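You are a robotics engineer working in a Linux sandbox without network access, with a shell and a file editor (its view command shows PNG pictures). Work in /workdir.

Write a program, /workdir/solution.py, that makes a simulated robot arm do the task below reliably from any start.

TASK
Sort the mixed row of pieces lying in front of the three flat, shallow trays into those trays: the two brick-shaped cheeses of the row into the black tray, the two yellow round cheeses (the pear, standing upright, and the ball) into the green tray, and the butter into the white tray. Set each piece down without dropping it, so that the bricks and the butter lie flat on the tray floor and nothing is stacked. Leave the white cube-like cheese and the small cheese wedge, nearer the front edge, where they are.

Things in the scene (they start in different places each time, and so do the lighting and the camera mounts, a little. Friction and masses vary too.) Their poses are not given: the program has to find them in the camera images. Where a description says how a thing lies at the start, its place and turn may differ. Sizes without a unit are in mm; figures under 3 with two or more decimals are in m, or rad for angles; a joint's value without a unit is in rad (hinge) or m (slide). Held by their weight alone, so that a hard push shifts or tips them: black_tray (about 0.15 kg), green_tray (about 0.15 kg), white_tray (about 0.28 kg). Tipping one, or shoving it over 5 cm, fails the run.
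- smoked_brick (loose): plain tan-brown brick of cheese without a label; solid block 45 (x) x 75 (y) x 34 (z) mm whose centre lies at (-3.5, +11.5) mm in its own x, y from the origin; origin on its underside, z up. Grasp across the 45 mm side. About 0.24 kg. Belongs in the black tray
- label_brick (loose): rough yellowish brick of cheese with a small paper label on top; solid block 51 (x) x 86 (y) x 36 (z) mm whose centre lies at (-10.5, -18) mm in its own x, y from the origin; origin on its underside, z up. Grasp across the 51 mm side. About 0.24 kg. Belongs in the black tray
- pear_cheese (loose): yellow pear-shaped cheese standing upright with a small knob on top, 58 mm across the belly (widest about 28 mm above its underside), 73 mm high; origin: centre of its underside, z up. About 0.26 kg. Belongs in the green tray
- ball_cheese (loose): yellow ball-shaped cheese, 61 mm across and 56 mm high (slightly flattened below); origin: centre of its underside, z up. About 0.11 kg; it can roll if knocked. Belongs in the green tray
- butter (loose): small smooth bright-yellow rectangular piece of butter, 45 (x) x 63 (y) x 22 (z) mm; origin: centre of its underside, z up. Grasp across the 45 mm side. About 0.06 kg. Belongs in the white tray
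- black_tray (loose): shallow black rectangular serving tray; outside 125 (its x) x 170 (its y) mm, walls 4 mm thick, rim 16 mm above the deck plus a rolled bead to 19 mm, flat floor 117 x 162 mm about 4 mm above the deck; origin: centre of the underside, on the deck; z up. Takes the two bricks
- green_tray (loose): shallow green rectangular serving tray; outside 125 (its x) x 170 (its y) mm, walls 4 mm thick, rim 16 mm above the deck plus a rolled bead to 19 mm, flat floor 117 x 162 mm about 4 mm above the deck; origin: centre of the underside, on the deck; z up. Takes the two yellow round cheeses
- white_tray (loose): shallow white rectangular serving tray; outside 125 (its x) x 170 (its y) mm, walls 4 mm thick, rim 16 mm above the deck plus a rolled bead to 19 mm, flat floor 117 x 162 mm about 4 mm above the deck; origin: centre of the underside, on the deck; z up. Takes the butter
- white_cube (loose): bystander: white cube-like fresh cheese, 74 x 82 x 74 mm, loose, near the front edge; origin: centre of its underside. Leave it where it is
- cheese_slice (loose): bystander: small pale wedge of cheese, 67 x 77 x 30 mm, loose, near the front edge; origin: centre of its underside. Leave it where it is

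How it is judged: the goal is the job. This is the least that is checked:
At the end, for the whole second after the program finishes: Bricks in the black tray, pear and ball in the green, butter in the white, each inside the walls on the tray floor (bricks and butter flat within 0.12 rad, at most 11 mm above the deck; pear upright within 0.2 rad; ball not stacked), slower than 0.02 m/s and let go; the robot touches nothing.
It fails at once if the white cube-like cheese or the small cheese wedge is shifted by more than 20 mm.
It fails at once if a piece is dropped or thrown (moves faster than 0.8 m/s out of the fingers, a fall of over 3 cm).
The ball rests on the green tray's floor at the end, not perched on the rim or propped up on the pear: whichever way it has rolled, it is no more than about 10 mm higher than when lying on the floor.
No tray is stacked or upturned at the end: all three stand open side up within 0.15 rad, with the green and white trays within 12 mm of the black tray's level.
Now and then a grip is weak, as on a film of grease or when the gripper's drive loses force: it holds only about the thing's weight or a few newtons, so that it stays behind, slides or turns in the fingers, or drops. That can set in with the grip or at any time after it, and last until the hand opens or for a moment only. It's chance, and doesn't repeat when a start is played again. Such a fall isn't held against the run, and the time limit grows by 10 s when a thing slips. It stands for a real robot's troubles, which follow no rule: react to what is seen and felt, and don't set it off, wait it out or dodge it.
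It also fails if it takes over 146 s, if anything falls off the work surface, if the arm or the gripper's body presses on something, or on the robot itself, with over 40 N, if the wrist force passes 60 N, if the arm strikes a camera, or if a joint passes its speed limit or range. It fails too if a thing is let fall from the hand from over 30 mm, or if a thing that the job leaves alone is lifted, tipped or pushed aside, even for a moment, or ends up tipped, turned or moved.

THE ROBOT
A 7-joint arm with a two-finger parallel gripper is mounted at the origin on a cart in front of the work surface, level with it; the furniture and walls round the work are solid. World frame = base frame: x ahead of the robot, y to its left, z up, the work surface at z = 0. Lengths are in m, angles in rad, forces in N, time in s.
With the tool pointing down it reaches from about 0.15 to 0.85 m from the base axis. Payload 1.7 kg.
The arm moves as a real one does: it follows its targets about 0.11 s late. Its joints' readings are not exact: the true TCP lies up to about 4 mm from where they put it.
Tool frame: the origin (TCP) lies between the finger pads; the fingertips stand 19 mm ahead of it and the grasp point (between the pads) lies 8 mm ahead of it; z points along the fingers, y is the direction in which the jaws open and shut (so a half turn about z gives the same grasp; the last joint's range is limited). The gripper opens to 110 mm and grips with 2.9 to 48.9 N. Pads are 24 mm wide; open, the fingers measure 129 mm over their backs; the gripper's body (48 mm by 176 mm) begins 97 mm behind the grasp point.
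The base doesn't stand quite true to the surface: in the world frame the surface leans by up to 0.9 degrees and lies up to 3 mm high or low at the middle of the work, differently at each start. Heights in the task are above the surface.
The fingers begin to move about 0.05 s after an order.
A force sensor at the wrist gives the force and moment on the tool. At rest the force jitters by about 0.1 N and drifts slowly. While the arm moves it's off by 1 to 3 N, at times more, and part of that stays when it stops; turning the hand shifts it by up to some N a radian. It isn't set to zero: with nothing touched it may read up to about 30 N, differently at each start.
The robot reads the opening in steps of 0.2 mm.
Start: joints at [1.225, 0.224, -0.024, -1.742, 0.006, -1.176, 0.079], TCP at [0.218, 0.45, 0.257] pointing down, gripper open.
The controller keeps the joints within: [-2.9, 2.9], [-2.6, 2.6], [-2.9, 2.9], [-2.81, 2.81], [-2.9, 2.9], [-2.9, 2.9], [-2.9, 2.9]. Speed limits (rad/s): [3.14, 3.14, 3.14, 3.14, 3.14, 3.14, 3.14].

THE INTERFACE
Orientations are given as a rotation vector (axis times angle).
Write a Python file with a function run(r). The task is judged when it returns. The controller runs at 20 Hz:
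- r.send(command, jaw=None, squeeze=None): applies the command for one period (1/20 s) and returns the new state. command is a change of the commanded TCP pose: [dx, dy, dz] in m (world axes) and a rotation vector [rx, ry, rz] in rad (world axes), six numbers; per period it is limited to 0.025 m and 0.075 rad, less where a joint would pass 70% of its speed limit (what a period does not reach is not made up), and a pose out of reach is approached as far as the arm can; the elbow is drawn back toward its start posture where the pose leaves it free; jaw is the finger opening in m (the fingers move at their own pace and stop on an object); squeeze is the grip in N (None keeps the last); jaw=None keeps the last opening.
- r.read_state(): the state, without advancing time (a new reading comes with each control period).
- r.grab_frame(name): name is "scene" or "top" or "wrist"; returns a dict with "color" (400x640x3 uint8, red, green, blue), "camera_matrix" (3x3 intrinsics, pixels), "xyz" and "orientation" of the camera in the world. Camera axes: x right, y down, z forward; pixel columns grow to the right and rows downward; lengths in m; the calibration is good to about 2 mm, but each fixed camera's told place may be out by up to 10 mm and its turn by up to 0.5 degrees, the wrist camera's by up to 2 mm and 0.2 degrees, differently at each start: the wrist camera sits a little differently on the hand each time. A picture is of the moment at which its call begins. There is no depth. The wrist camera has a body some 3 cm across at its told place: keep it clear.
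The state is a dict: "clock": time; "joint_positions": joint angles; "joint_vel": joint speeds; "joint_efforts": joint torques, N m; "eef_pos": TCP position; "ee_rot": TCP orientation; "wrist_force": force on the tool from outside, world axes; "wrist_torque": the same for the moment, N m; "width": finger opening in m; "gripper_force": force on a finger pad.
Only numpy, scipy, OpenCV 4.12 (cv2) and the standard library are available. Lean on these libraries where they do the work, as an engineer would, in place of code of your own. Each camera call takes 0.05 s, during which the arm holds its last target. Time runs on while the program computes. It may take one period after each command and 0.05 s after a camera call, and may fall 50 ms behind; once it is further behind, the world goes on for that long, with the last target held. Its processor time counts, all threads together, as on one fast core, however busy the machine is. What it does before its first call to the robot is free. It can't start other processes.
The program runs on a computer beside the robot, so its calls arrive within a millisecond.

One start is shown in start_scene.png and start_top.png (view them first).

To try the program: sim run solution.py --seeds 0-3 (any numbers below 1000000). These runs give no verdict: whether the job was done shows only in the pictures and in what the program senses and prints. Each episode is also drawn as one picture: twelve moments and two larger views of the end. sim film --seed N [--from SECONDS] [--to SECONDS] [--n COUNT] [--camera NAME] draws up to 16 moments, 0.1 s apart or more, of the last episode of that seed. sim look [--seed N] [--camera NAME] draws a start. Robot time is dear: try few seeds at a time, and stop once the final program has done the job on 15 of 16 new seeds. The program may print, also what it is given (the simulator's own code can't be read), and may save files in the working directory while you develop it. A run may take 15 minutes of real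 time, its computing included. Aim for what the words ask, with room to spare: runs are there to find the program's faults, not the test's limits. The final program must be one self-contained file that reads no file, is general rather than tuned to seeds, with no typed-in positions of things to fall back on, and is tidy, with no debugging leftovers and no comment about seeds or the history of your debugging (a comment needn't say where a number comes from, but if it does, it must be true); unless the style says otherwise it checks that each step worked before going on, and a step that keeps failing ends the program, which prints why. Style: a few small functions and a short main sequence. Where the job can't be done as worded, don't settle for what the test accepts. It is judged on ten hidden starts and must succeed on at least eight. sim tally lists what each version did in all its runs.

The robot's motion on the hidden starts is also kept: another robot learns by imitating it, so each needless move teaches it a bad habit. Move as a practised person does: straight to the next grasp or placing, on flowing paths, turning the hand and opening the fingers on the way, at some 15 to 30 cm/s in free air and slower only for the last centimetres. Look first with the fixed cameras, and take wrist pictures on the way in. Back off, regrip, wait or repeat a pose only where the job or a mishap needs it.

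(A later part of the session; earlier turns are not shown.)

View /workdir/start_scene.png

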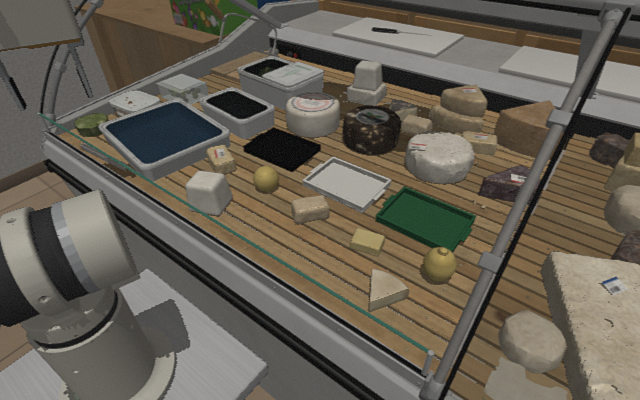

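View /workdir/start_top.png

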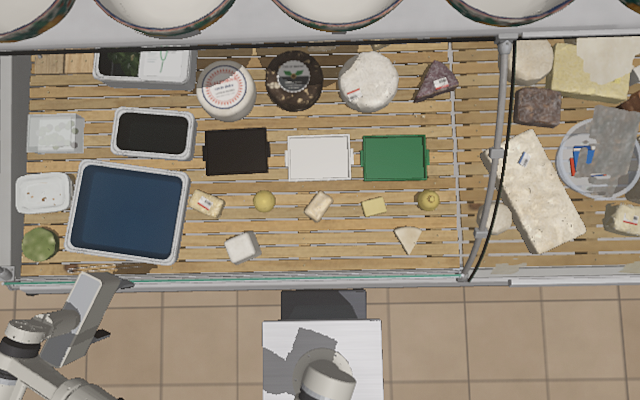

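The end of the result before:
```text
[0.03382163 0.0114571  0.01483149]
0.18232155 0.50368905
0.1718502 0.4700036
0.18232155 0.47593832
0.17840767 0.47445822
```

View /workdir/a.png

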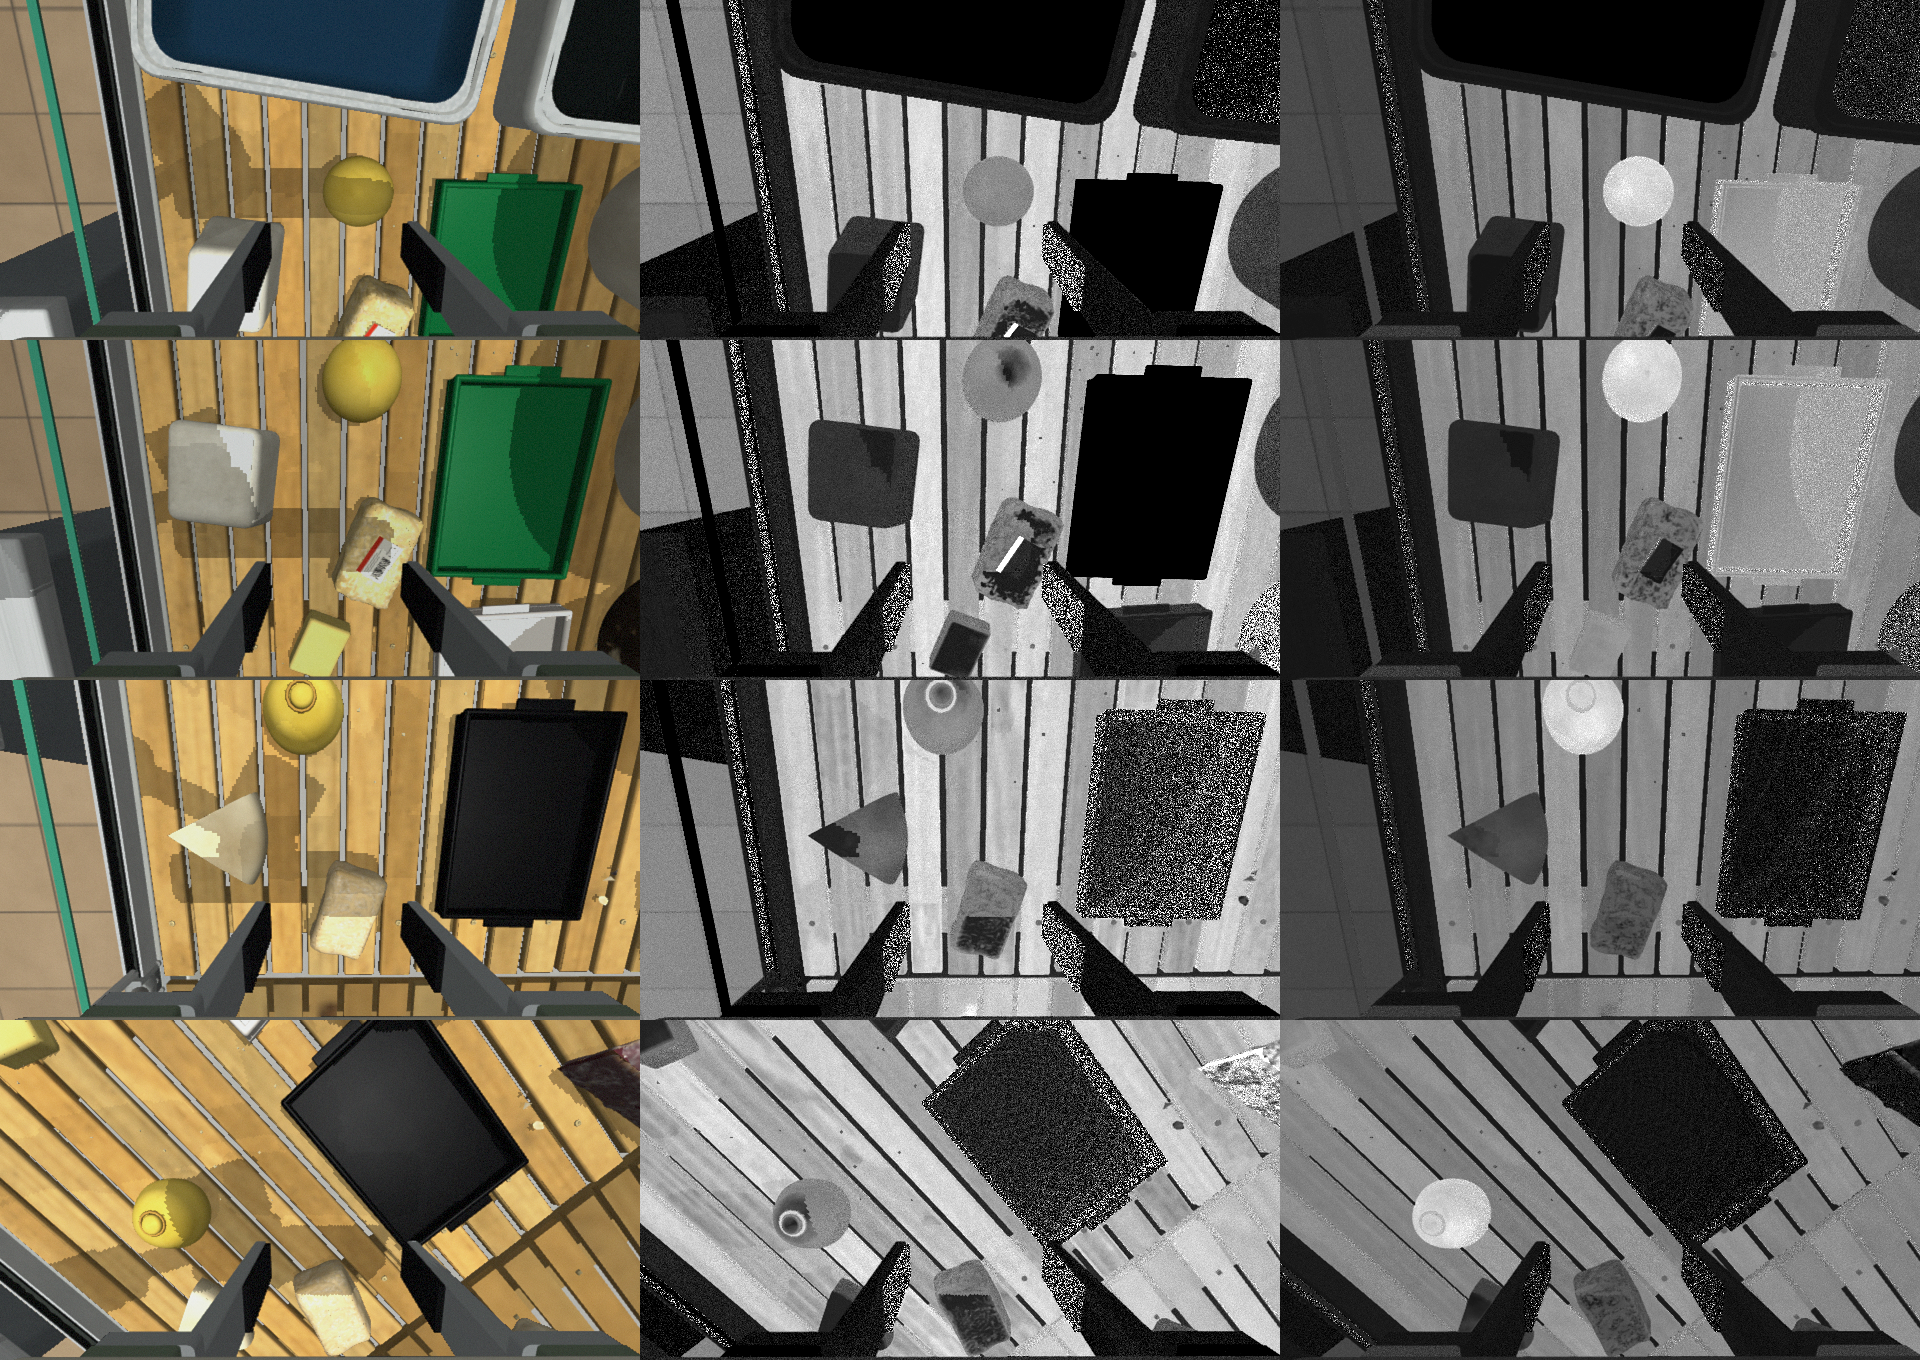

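```bash
cd /workdir; cat > per.py <<'E'
import itertools
from dataclasses import dataclass, field

import cv2
import numpy as np
from scipy.optimize import least_squares, linear_sum_assignment
from scipy.spatial.transform import Rotation as Rot

WORK_AREA = np.array([[0.275, -0.365], [0.70, -0.365], [0.70, 0.36], [0.275, 0.36]])


def ball_points(radius, count):
    z = np.linspace(-1, 1, count)
    turn = 2.39996 * np.arange(count)
    return radius * np.c_[np.sqrt(1 - z * z) * np.cos(turn), np.sqrt(1 - z * z) * np.sin(turn), z]


def box_points(size, rounding=0.0):
    """Points spanning a box with rounded edges, centred on the origin."""
    signs = np.array(list(itertools.product((-1, 1), repeat=3)))
    ways = np.array([w for w in itertools.product((0, 1), repeat=3) if any(w)], float)
    ways /= np.linalg.norm(ways, axis=1, keepdims=True)
    return np.unique((signs[:, None] * (np.array(size) / 2 - rounding + rounding * ways)).reshape(-1, 3), axis=0)


@dataclass(eq=False)
class Thing:
    """A known shape. Its pose is x, y, z of the middle, then yaw, pitch and roll; its long side is its x."""
    name: str
    colour: str
    size: tuple
    middle: float
    points: np.ndarray
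    pose: np.ndarray = None
    views: list = field(default_factory=list)

    def cloud(self, pose=None):
        pose = self.pose if pose is None else pose
        return self.points @ Rot.from_euler("ZYX", pose[3:]).as_matrix().T + pose[:3]


def block(name, colour, size, rounding=0.0):
    return Thing(name, colour, size, size[2] / 2, box_points(size, rounding))


def make_things():
    ball = ball_points(0.0305, 300) * [1, 1, 0.028 / 0.0305]
    pear = np.r_[ball_points(0.029, 300), ball_points(0.02, 100) + [0, 0, 0.016], ball_points(0.008, 40) + [0, 0, 0.037]]
    things = [block(c, c, (0.172, 0.127, 0.019)) for c in ("black", "green", "white")] + [
        block("smoked brick", "pale", (0.075, 0.045, 0.034), 0.008),
        block("label brick", "pale", (0.086, 0.051, 0.036), 0.008),
        block("butter", "pale", (0.063, 0.045, 0.022), 0.002),
        Thing("pear", "yellow", (0.058, 0.058, 0.073), 0.028, pear),
        Thing("ball", "yellow", (0.061, 0.061, 0.056), 0.028, ball),
        block("cube", "white", (0.082, 0.074, 0.074), 0.01),
        block("wedge", "pale", (0.077, 0.067, 0.03), 0.01)]
    return {t.name: t for t in things}


def disk(diameter):
    return cv2.getStructuringElement(cv2.MORPH_ELLIPSE, (int(diameter) | 1,) * 2)


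class Picture:
    """A camera frame, sorted into colour classes relative to the wood of the deck."""

    def __init__(self, frame):
        self.origin = np.array(frame["xyz"])
        self.matrix = frame["camera_matrix"] @ Rot.from_rotvec(frame["orientation"]).as_matrix().T
        self.focal = frame["camera_matrix"][0, 0]
        red, self.light, blue = cv2.split(cv2.GaussianBlur(frame["color"].astype(np.float32), (3, 3), 0.6) + 4)
        warm, yellow = cv2.log(red / self.light), cv2.log(self.light / blue)
        deck = self.fill(np.c_[WORK_AREA, np.zeros(4)]) if self.origin[2] > 1 else np.ones(warm.shape, bool)
        self.deck = deck
        grid = np.s_[::4, ::4]
        wood = (deck[grid] & (warm[grid] > 0.1) & (yellow[grid] > 0.2) & (self.light[grid] > 60))
        self.warm, self.yellow = warm / np.median(warm[grid][wood]), yellow / np.median(yellow[grid][wood])
        self.light /= np.median(self.light[grid][wood])

    def project(self, points):
        p = (points - self.origin) @ self.matrix.T
        return p[:, :2] / p[:, 2:]

    def lift(self, pixels, height):
        rays = np.c_[pixels, np.ones(len(pixels))] @ np.linalg.inv(self.matrix).T
        return self.origin + rays * (height - self.origin[2]) / rays[:, 2:]

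    def fill(self, points):
        hull = cv2.convexHull(self.project(points).round().astype(np.int32))
        return cv2.fillConvexPoly(np.zeros(self.light.shape, np.uint8), hull, 1) > 0

    def mask(self, colour):
        warm, yellow, light = self.warm, self.yellow, self.light
        if colour == "green":
            return warm < -0.8
        if colour == "black":
            return (light < 0.3) & (warm > -1.5) & (yellow < 0.8) | (light < 0.7) & (yellow < 0.62) & (warm > -0.8)
        if colour == "white":
            return (light > 0.5) & (yellow < 0.45) & (warm > -0.8)
        if colour == "yellow":
            return (yellow > 1.38) & (warm > -0.8) & (light > 0.25)
        return (warm > -0.8) & (yellow > 0.33) & (yellow < 1.45) & (light > 0.4) & ((warm < 0.78) | (yellow < 0.75))
E
cat > t1.py <<'E'
from per import *
import pickle,sys
tops=pickle.load(open('d/tops.pkl','rb'))
cols=dict(pale=(255,0,255),yellow=(0,255,255),green=(0,255,0),white=(255,255,255),black=(255,0,0))
def vis(f):
    p=Picture(f);o=f['color'][...,::-1]//2
    for c in cols: o[p.mask(c)]=cols[c]
    return o
o=[vis(f)[105:295,160:490] for f in tops]
cv2.imwrite('a.png',np.vstack([np.hstack(o[i:i+6]) for i in range(0,48,6)]))
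d=pickle.load(open('d/sw0.pkl','rb'));o=[vis(f) for f,s in d['fr'][1:]]
cv2.imwrite('b.png',np.vstack([np.hstack(o[i:i+3]) for i in range(0,9,3)]))
E
python3 t1.py
```

View /workdir/a.png

View /workdir/b.png

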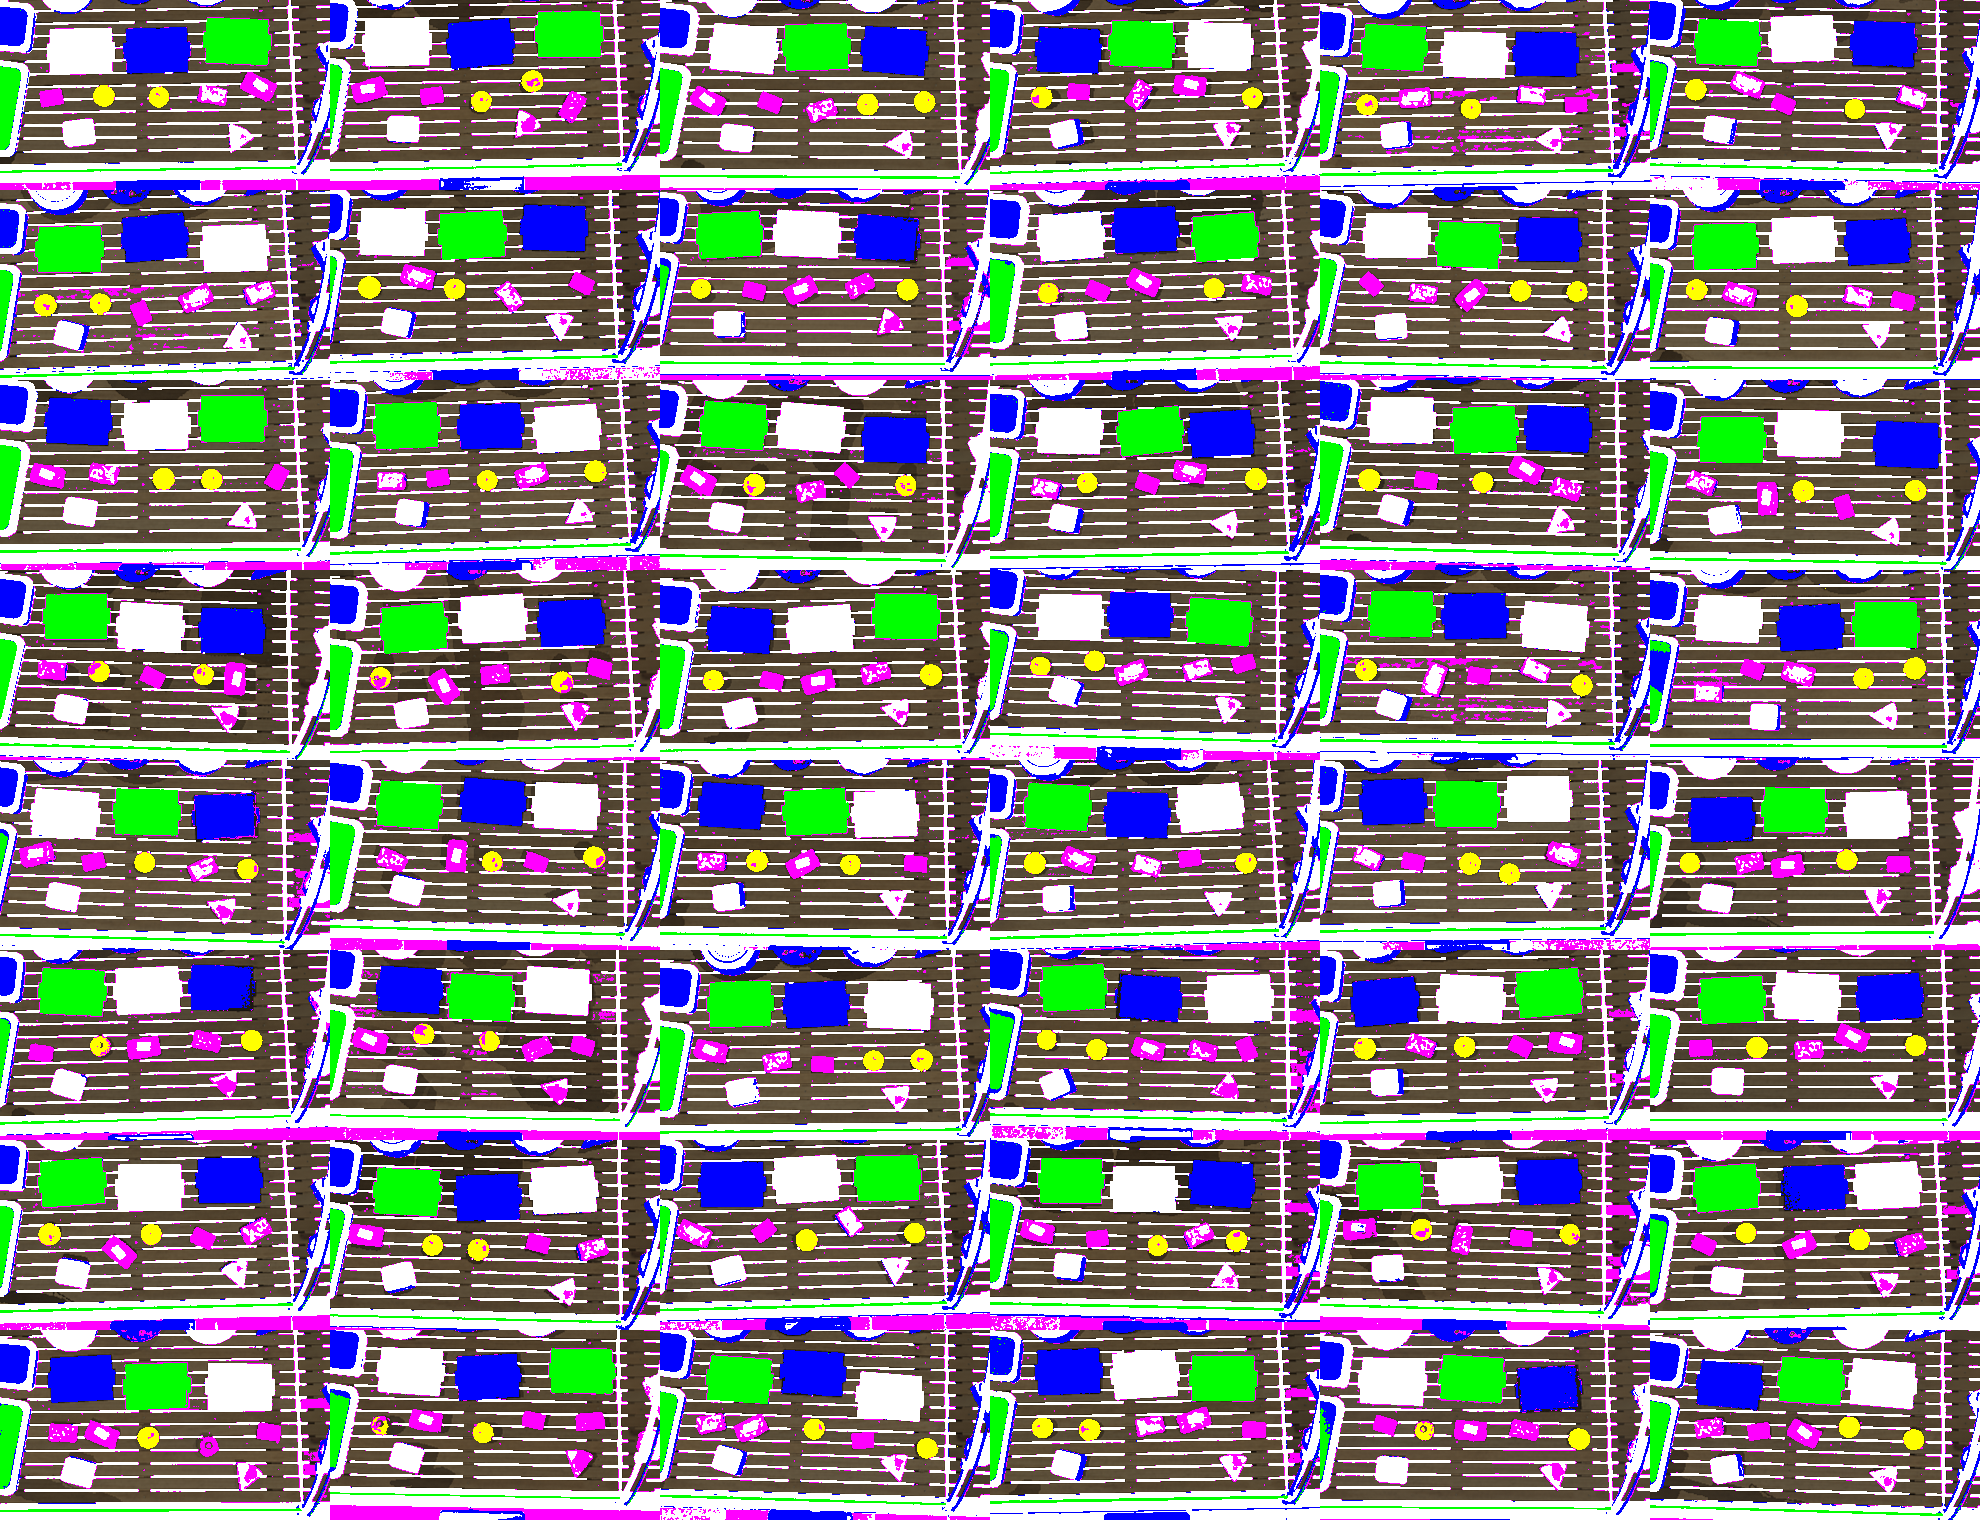

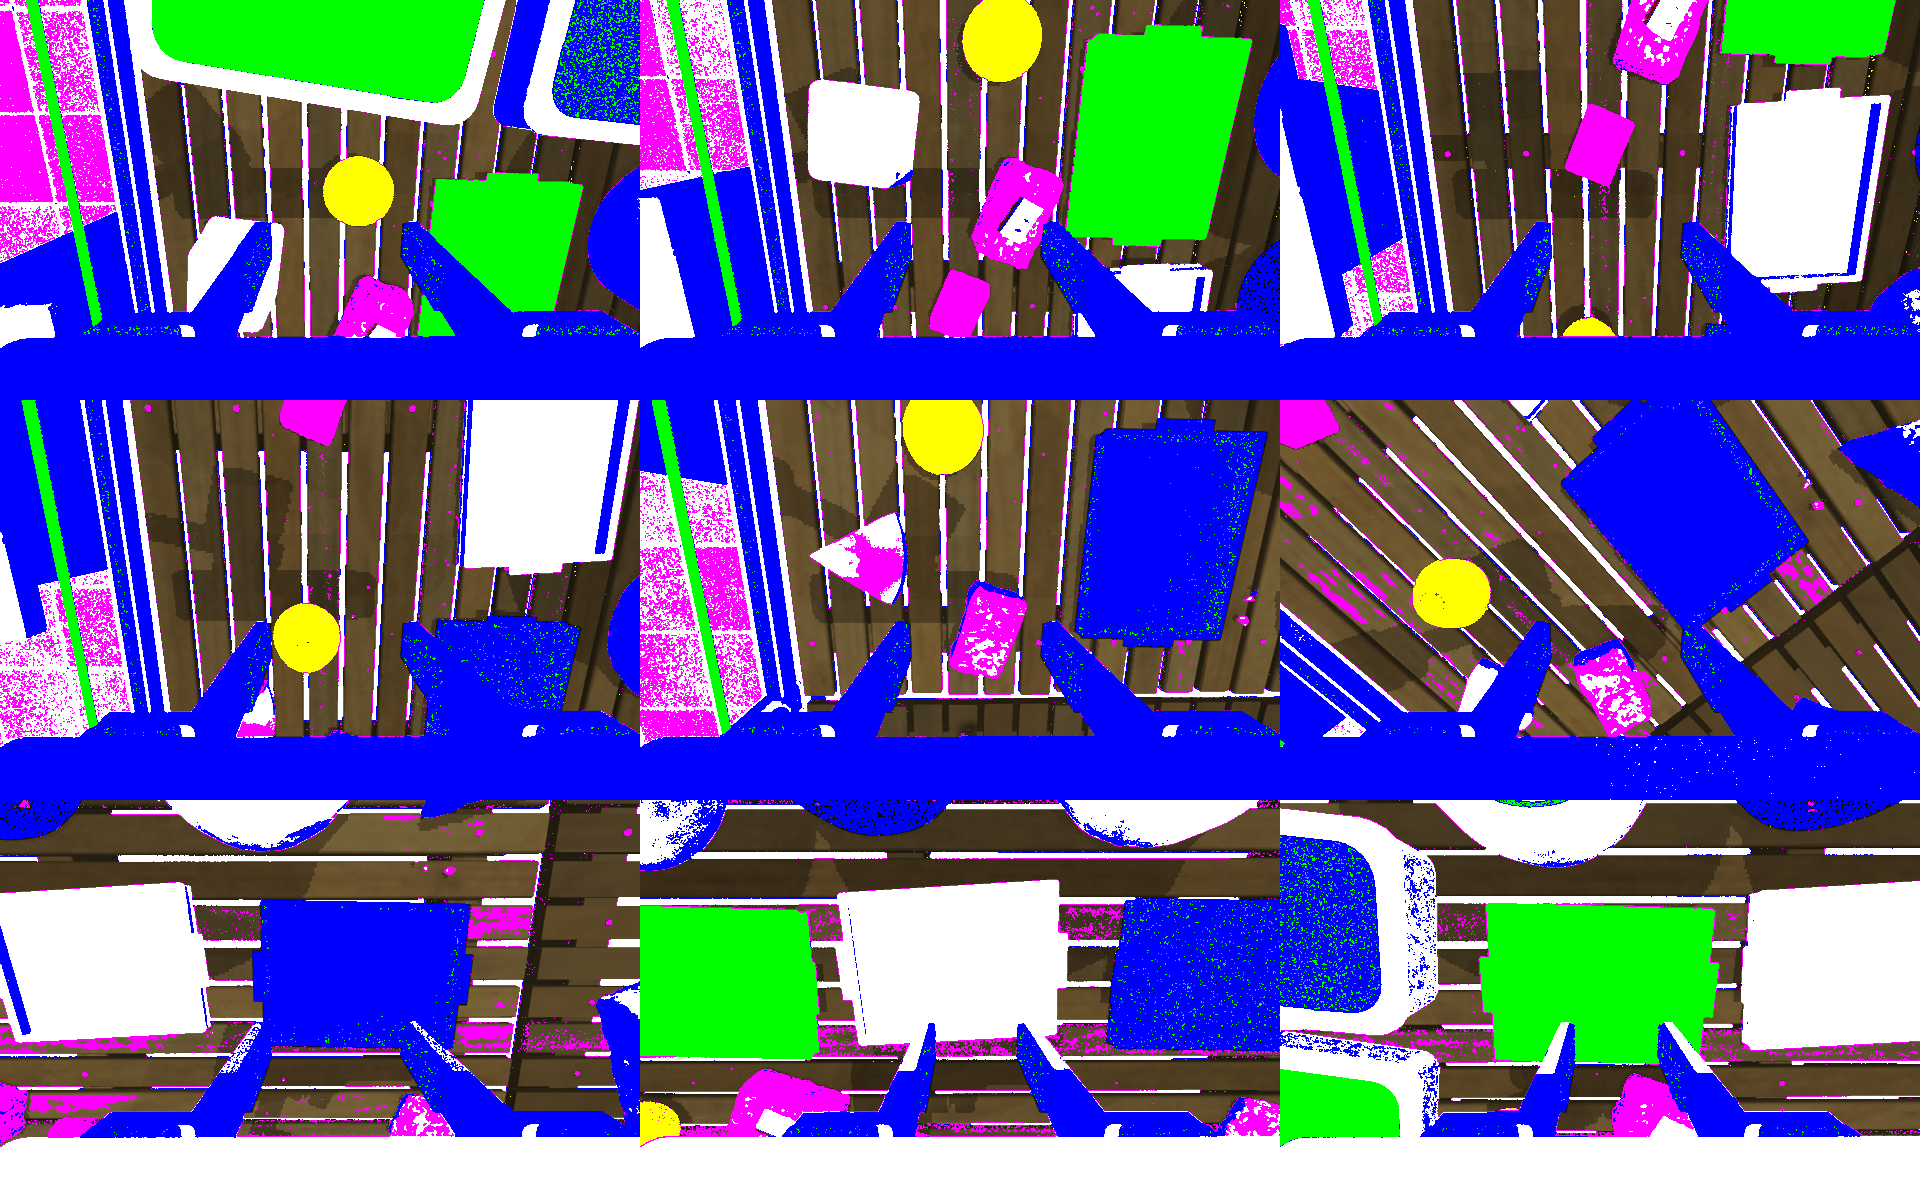

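```bash
cd /workdir; python3 - <<'E'
s=open('per.py').read()
s=s[:s.index('class Picture')]+'''class Picture:
    """A camera frame whose colours are measured against the wood of the deck."""

    def __init__(self, frame):
        self.origin = np.array(frame["xyz"])
        self.matrix = frame["camera_matrix"] @ Rot.from_rotvec(frame["orientation"]).as_matrix().T
        self.focal = frame["camera_matrix"][0, 0]
        red, green, blue = cv2.split(cv2.GaussianBlur(frame["color"].astype(np.float32), (3, 3), 0.6) + 4)
        self.layers = np.array([cv2.log(red / green), cv2.log(green / blue), green])
        self.hidden = np.ones(green.shape, np.uint8)
        self.hidden[3:-3, 3:-3] = 0
        spots = self.project(DECK_GRID).astype(int)
        spots = spots[((spots >= 0) & (spots < green.shape[::-1])).all(1)]
        warm, yellow, light = seen = self.layers[:, spots[:, 1], spots[:, 0]]
        self.layers /= np.median(seen[:, (warm > 0.1) & (yellow > 0.2) & (light > 50)], axis=1)[:, None, None]

    def project(self, points):
        p = (points - self.origin) @ self.matrix.T
        return p[:, :2] / np.maximum(p[:, 2:], 0.01)

    def lift(self, pixels, height):
        rays = np.c_[pixels, np.ones(len(pixels))] @ np.linalg.inv(self.matrix).T
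        return self.origin + rays * (height - self.origin[2]) / rays[:, 2:]

    def paint(self, points, rim=0, canvas=None):
        """Mask of the convex body spanned by the points, grown by rim pixels."""
        canvas = np.zeros_like(self.hidden) if canvas is None else canvas
        hull = cv2.convexHull(self.project(points).round().astype(np.int32))
        cv2.polylines(canvas, [hull], True, 1, 2 * int(rim) + 1)
        return cv2.fillConvexPoly(canvas, hull, 1)

    def blobs(self, colour, region, grain):
        """Outlines of the patches of a colour within a region that are thicker than grain pixels."""
        x, y, w, h = cv2.boundingRect(region)
        if min(w, h) < grain:
            return []
        mask = COLOURS[colour](*self.layers[:, y:y + h, x:x + w]).astype(np.uint8) & region[y:y + h, x:x + w]
        cores = cv2.morphologyEx(mask, cv2.MORPH_OPEN, disk(3))
        holes, tree = cv2.findContours(cores, cv2.RETR_CCOMP, cv2.CHAIN_APPROX_SIMPLE)
        for hole, node in zip(holes, tree[0] if holes else []):
            if node[3] >= 0 and cv2.contourArea(hole) < 4 * grain ** 2:
                cv2.fillPoly(mask, [hole], 1)
        mask = cv2.morphologyEx(mask, cv2.MORPH_OPEN, disk(grain), borderValue=0)
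        return [c[:, 0] for c in cv2.findContours(mask, cv2.RETR_EXTERNAL, cv2.CHAIN_APPROX_NONE, offset=(x, y))[0]]


def misfit(cloud, view):
    """Signed pixel distances of an outline from the silhouette of a convex cloud."""
    picture, outline = view
    hull = cv2.convexHull(picture.project(cloud).astype(np.float32))[:, 0]
    edges = np.roll(hull, -1, 0) - hull
    normals = edges[:, ::-1] * [1, -1] / (np.linalg.norm(edges, axis=1, keepdims=True) + 1e-9)
    return (outline @ normals.T - (hull * normals).sum(1)).max(1) + 0.5


def fit(thing, start, free, views):
    """Pose that best explains the outlines, varying the free coordinates; also the typical misfit in pixels."""
    def moved(step):
        pose = np.array(start, float)
        pose[free] += step * POSE_UNITS[free]
        return pose

    def errors(step):
        cloud = thing.cloud(moved(step))
        return np.concatenate([misfit(cloud, view) for view in views] + [0.05 * step])

    best = least_squares(errors, np.ones(len(free)), loss="soft_l1", f_scale=0.7, diff_step=0.1, ftol=3e-3, max_nfev=15)
    return moved(best.x), np.minimum(np.abs(best.fun), 5).mean()


def thin(outline, count=60):
    return outline[np.linspace(0, len(outline) - 1, count).astype(int)].astype(float)


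def pose_from_blob(thing, picture, blob):
    """Pose of a thing lying on the deck that explains a blob, and its misfit."""
    (x, y), (a, b), turn = cv2.minAreaRect(picture.lift(blob, thing.middle)[:, :2].astype(np.float32))
    start = [x, y, thing.middle, np.radians(turn + (90 if b > a else 0)), 0, 0]
    return fit(thing, start, [0, 1, 3], [(picture, thin(blob))])


def blob_traits(picture, blob):
    """Yellowness of a blob, strength of its reddest marks (label, knob), and its place."""
    inside = cv2.erode(cv2.fillPoly(np.zeros_like(picture.hidden), [blob], 1), disk(5)) > 0
    warm, yellow, light = picture.layers[:, inside]
    return np.median(yellow), np.percentile(warm, 98), np.percentile(warm,95)-np.median(warm)
'''
s=s.replace('''

def ball_points''','''DECK_GRID = np.mgrid[0.29:0.69:0.008, -0.36:0.34:0.008, 0:1].reshape(3, -1).T
POSE_UNITS = np.array([0.001, 0.001, 0.001, 0.02, 0.02, 0.02])
COLOURS = {
    "green": lambda warm, yellow, light: (warm < -0.8) & (yellow > 0.5),
    "black": lambda warm, yellow, light: (light < 0.25) & (yellow < 0.7) | (light < 0.7) & (yellow < 0.62) & (warm > -0.8),
    "white": lambda warm, yellow, light: (light > 0.45) & (yellow < 0.4) & (warm > -0.8),
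    "cheese": lambda warm, yellow, light: (light > 0.3) & (warm > -0.8) & (yellow > 0.25) & (
        (warm < np.clip(1.6 - 0.8 * light, 0.62, 0.78)) | (yellow < 0.72) | (yellow > 1.4)),
}


def ball_points''',1).replace('"pale"','"cheese"').replace('"yellow", (','"cheese", (')
open('per.py','w').write(s)
E
cat > t2.py <<'E'
from per import *
import pickle,sys,time
tops=pickle.load(open('d/tops.pkl','rb'));T=make_things();o=[]
for i,f in enumerate(tops):
    t0=time.process_time();p=Picture(f);im=f['color'][...,::-1].copy();reg=p.paint(np.c_[WORK_AREA,np.zeros(4)]);L=[]
    for c in ('black','green','white'):
        b=max(p.blobs(c,reg,15),key=cv2.contourArea);cv2.polylines(im,[b],True,(0,0,255))
        L.append(round(pose_from_blob(T[c],p,b)[1],2))
    print(i,np.array(L))
    for b in p.blobs('cheese',reg,9):
        cv2.polylines(im,[b],True,(255,0,0))
        if i%4==0: print('   ',pose_from_blob(T['ball'],p,b)[0][:2].round(3),np.round(blob_traits(p,b),2),np.round([pose_from_blob(T[n],p,b)[1] for n in list(T)[3:]],2))
    o.append(im[105:295,160:490])
cv2.imwrite('a.png',np.vstack([np.hstack(o[i:i+6]) for i in range(0,48,6)]))
E
python3 t2.py
```

View /workdir/a.png

```text
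0 [0.98 0.86 0.78]
    [ 0.348 -0.228] [0.4  0.51 0.06] [1.62 1.64 1.16 1.16 1.04 2.58 1.94]
    [0.46  0.279] [0.98 0.53 0.03] [1.43 2.74 0.69 1.18 1.2  2.89 2.48]
    [ 0.459 -0.013] [1.52 0.94 0.19] [1.42 1.52 1.31 0.37 0.82 2.62 2.67]
    [ 0.462 -0.158] [0.43 0.6  0.08] [0.45 1.11 1.14 2.52 2.31 2.15 1.68]
    [0.464 0.136] [1.51 0.75 0.09] [1.7  1.62 1.41 0.37 0.27 2.55 3.04]
    [ 0.484 -0.285] [0.57 2.7  1.02] [1.66 0.32 2.48 3.2  3.06 1.68 1.58]
1 [1.25 1.07 0.69]
2 [0.99 0.92 0.71]
3 [1.03 0.84 0.96]
4 [1.32 1.07 0.78]
    [ 0.34  -0.205] [0.43 0.06 0.09] [1.56 1.75 1.06 1.47 1.59 2.59 2.31]
    [0.436 0.009] [1.5  1.01 0.19] [1.6  1.52 1.47 0.41 0.87 2.57 3.56]
    [ 0.441 -0.276] [ 0.91 -0.03  0.01] [1.4  2.   1.07 1.1  1.24 2.76 2.31]
    [0.453 0.292] [1.45 0.8  0.21] [1.6  1.6  1.42 0.27 0.5  2.59 3.35]
    [0.47  0.161] [0.36 1.84 1.22] [1.2  0.43 2.02 2.96 2.86 1.75 1.92]
    [ 0.47  -0.156] [0.32 0.31 0.21] [0.43 1.59 0.8  2.2  2.04 2.34 1.76]
5 [1.4  0.92 0.76]
6 [1.24 1.08 0.85]
7 [1.15 0.87 0.74]
8 [1.58 1.04 0.74]
    [ 0.376 -0.232] [0.48 0.55 0.17] [1.79 1.79 1.4  1.46 1.39 2.63 2.27]
    [0.46  0.139] [1.   0.39 0.09] [1.1  1.72 0.55 1.19 1.17 2.51 2.51]
    [ 0.467 -0.281] [1.49 0.79 0.08] [1.61 1.47 1.49 0.24 0.44 2.62 2.42]
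    [0.466 0.285] [1.47 0.99 0.18] [1.3  1.6  1.22 0.65 1.07 2.5  2.33]
    [0.462 0.01 ] [0.57 2.41 1.37] [1.58 0.4  2.37 3.08 2.91 1.75 1.68]
    [ 0.477 -0.148] [0.5  0.59 0.28] [0.38 1.15 1.06 2.41 2.22 2.43 1.71]
    [ 0.61  -0.225] [0.44 0.95 0.14] [4.76 4.76 4.76 4.77 4.77 4.74 4.76]
9 [0.92 0.9  0.68]
10 [1.35 0.93 0.82]
11 [1.21 0.75 0.8 ]
12 [1.07 0.84 0.95]
    [ 0.348 -0.232] [0.4  0.47 0.05] [1.79 1.75 1.38 1.5  1.36 2.51 2.09]
    [ 0.45  -0.148] [1.52 0.9  0.16] [1.61 1.51 1.29 0.26 0.59 4.57 2.72]
    [ 0.453 -0.02 ] [1.47 0.7  0.07] [1.72 1.55 1.48 0.33 0.29 2.65 2.47]
    [ 0.454 -0.323] [0.96 0.5  0.03] [1.18 1.85 0.57 1.16 1.07 3.09 3.6 ]
    [0.469 0.142] [0.45 0.61 0.09] [0.59 0.95 1.32 2.56 2.32 2.3  1.66]
    [0.466 0.291] [0.59 2.44 0.96] [1.88 0.47 2.68 3.13 3.03 2.12 1.77]
13 [0.98 0.74 0.72]
14 [1.01 0.76 0.75]
15 [1.24 0.88 0.7 ]
16 [1.17 0.97 0.92]
    [ 0.347 -0.229] [0.42 0.47 0.07] [1.71 1.71 1.28 1.33 1.27 2.66 2.29]
    [ 0.434 -0.241] [0.47 0.6  0.07] [0.32 1.32 1.06 2.66 2.5  2.3  1.62]
    [ 0.446 -0.02 ] [1.51 0.94 0.2 ] [1.64 1.56 1.49 0.33 0.81 2.53 2.52]
    [0.447 0.131] [0.97 0.49 0.03] [1.16 1.81 0.57 1.24 1.19 2.72 2.3 ]
    [0.444 0.283] [1.49 0.71 0.09] [1.65 1.5  1.46 0.3  0.4  2.6  2.47]
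    [ 0.481 -0.137] [0.6  2.6  1.02] [1.8  0.36 2.61 3.16 3.   1.66 1.71]
17 [0.97 0.76 0.8 ]
18 [0.83 0.83 1.04]
19 [0.99 0.92 0.81]
20 [1.25 1.02 0.81]
    [ 0.359 -0.213] [0.43 0.53 0.06] [1.86 1.8  1.38 1.43 1.3  2.55 2.14]
    [0.446 0.126] [0.98 0.53 0.02] [1.11 1.75 0.48 1.24 1.21 2.41 3.36]
    [0.449 0.285] [1.51 0.94 0.15] [1.6  1.67 1.33 0.29 0.76 2.6  2.56]
    [ 0.441 -0.001] [0.6  2.45 0.87] [1.75 0.33 2.56 3.12 2.99 1.68 1.68]
    [ 0.456 -0.305] [1.48 0.73 0.06] [1.72 1.61 1.32 0.27 0.33 2.62 2.48]
    [ 0.463 -0.154] [0.47 0.61 0.06] [0.45 1.13 1.1  2.46 2.26 2.35 1.75]
21 [1.04 0.84 0.72]
22 [0.95 0.66 0.76]
23 [1.05 0.79 0.75]
24 [2.43 0.89 0.81]
    [ 0.343 -0.214] [0.46 0.34 0.16] [1.29 1.76 0.74 1.02 0.98 2.78 2.57]
    [ 0.454 -0.281] [1.46 0.8  0.09] [1.56 1.61 1.32 0.38 0.85 2.81 2.5 ]
    [ 0.452 -0.16 ] [0.4  0.38 0.29] [0.39 1.3  0.94 2.34 2.14 2.41 1.71]
    [ 0.465 -0.005] [1.49 0.94 0.16] [1.62 1.62 1.35 0.41 0.91 4.54 3.64]
    [0.462 0.133] [0.98 0.2  0.09] [1.28 1.85 0.67 1.19 1.14 2.87 2.32]
    [0.477 0.285] [0.54 2.36 1.12] [1.45 0.41 2.27 3.09 2.95 2.46 1.54]
    [ 0.598 -0.218] [0.45 0.84 0.14] [4.76 4.76 4.76 4.76 4.76 4.76 4.76]
25 [1.   0.78 0.68]
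26 [1.15 0.9  0.92]
27 [1.04 0.95 0.74]
28 [1.3  0.75 0.6 ]
    [ 0.355 -0.236] [0.4  0.25 0.15] [1.47 2.01 0.98 1.5  1.47 2.6  2.25]
    [ 0.413 -0.121] [1.54 0.96 0.16] [1.57 1.58 1.29 0.25 0.59 2.56 2.58]
    [ 0.442 -0.014] [1.5  0.74 0.1 ] [1.74 1.57 1.49 0.45 0.26 2.56 2.31]
    [0.448 0.141] [0.94 0.13 0.09] [1.17 1.73 0.53 1.19 1.21 2.75 2.36]
    [0.46  0.263] [0.37 0.57 0.38] [0.46 1.06 1.09 2.48 2.26 2.45 1.57]
    [ 0.465 -0.271] [0.38 2.49 1.18] [1.59 0.39 2.39 3.1  2.96 2.26 1.57]
29 [1.24 0.99 0.78]
30 [1.83 0.96 0.72]
31 [1.08 0.88 0.75]
32 [1.13 0.97 0.82]
    [ 0.355 -0.215] [0.42 0.51 0.06] [1.82 1.65 1.36 1.29 1.19 2.43 2.15]
    [ 0.442 -0.018] [0.95 0.52 0.02] [1.32 1.93 0.64 1.31 1.26 2.34 2.32]
    [0.45  0.107] [0.45 0.59 0.09] [0.35 1.28 0.97 2.39 2.19 2.26 1.71]
    [ 0.449 -0.155] [1.49 0.91 0.16] [1.44 1.46 1.38 0.36 0.8  2.49 2.5 ]
    [ 0.45  -0.284] [1.45 0.73 0.07] [1.6  1.51 1.35 0.26 0.43 2.55 2.5 ]
    [0.48  0.282] [0.58 2.35 0.99] [1.46 0.38 2.25 2.99 2.91 2.64 1.64]
33 [1.93 0.96 0.79]
34 [1.19 0.83 0.84]
35 [1.17 0.83 0.93]
36 [1.   0.91 0.72]
    [ 0.354 -0.231] [0.4  0.49 0.07] [1.77 1.61 1.29 1.31 1.15 2.33 2.  ]
    [0.414 0.078] [0.58 2.62 1.19] [1.73 0.48 2.61 3.1  2.98 1.65 1.51]
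    [ 0.445 -0.144] [0.97 0.5  0.02] [1.3  1.92 0.54 1.19 1.11 2.51 2.38]
    [ 0.46  -0.006] [1.52 0.93 0.23] [1.58 1.47 1.42 0.32 0.77 2.54 2.5 ]
    [0.466 0.266] [1.49 0.72 0.07] [1.66 1.56 1.37 0.44 0.27 2.76 2.43]
    [ 0.464 -0.288] [0.45 0.64 0.09] [0.72 0.82 1.48 2.74 2.52 3.78 1.67]
37 [0.87 0.7  0.76]
38 [0.91 0.82 0.8 ]
39 [1.24 1.09 0.76]
40 [1.01 0.85 0.79]
    [ 0.354 -0.228] [0.43 0.53 0.06] [1.66 1.72 1.36 1.49 1.34 2.61 2.11]
    [ 0.46  -0.152] [0.96 0.54 0.03] [1.18 1.8  0.58 1.26 1.18 2.46 2.34]
    [0.449 0.009] [0.48 0.59 0.06] [0.53 1.   1.23 2.3  2.1  2.29 1.63]
    [ 0.475 -0.283] [1.52 0.97 0.17] [1.56 2.1  1.39 1.21 1.64 2.84 2.43]
    [0.474 0.12 ] [1.42 0.78 0.12] [1.61 1.48 1.37 0.29 0.34 4.48 2.45]
    [0.47  0.287] [0.66 2.63 1.06] [1.06 0.67 1.75 2.86 2.73 2.03 1.67]
41 [1.69 0.93 0.79]
42 [1.11 1.07 0.73]
43 [1.36 0.83 0.71]
44 [1.31 0.92 0.68]
    [ 0.365 -0.247] [0.44 0.34 0.16] [1.03 1.83 0.74 1.46 1.41 2.34 2.14]
    [ 0.413 -0.327] [1.58 1.02 0.2 ] [1.55 1.59 1.26 0.26 0.62 2.65 2.57]
    [ 0.43 -0.15] [0.95 0.17 0.06] [1.1  1.75 0.51 1.14 1.12 2.85 2.37]
    [ 0.458 -0.015] [1.49 0.77 0.09] [1.63 2.45 1.46 0.27 0.52 2.62 2.51]
    [0.454 0.16 ] [0.45 2.38 1.28] [1.59 0.36 2.4  3.12 2.99 1.66 1.65]
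    [0.465 0.269] [0.44 0.57 0.38] [0.31 1.26 0.89 2.37 2.19 2.33 1.66]
    [0.582 0.044] [0.35 0.65 0.09] [1.92 1.62 2.29 2.53 2.35 2.22 1.4 ]
45 [1.1  0.95 0.95]
46 [3.18 1.16 0.7 ]
47 [1.17 0.88 0.73]
```

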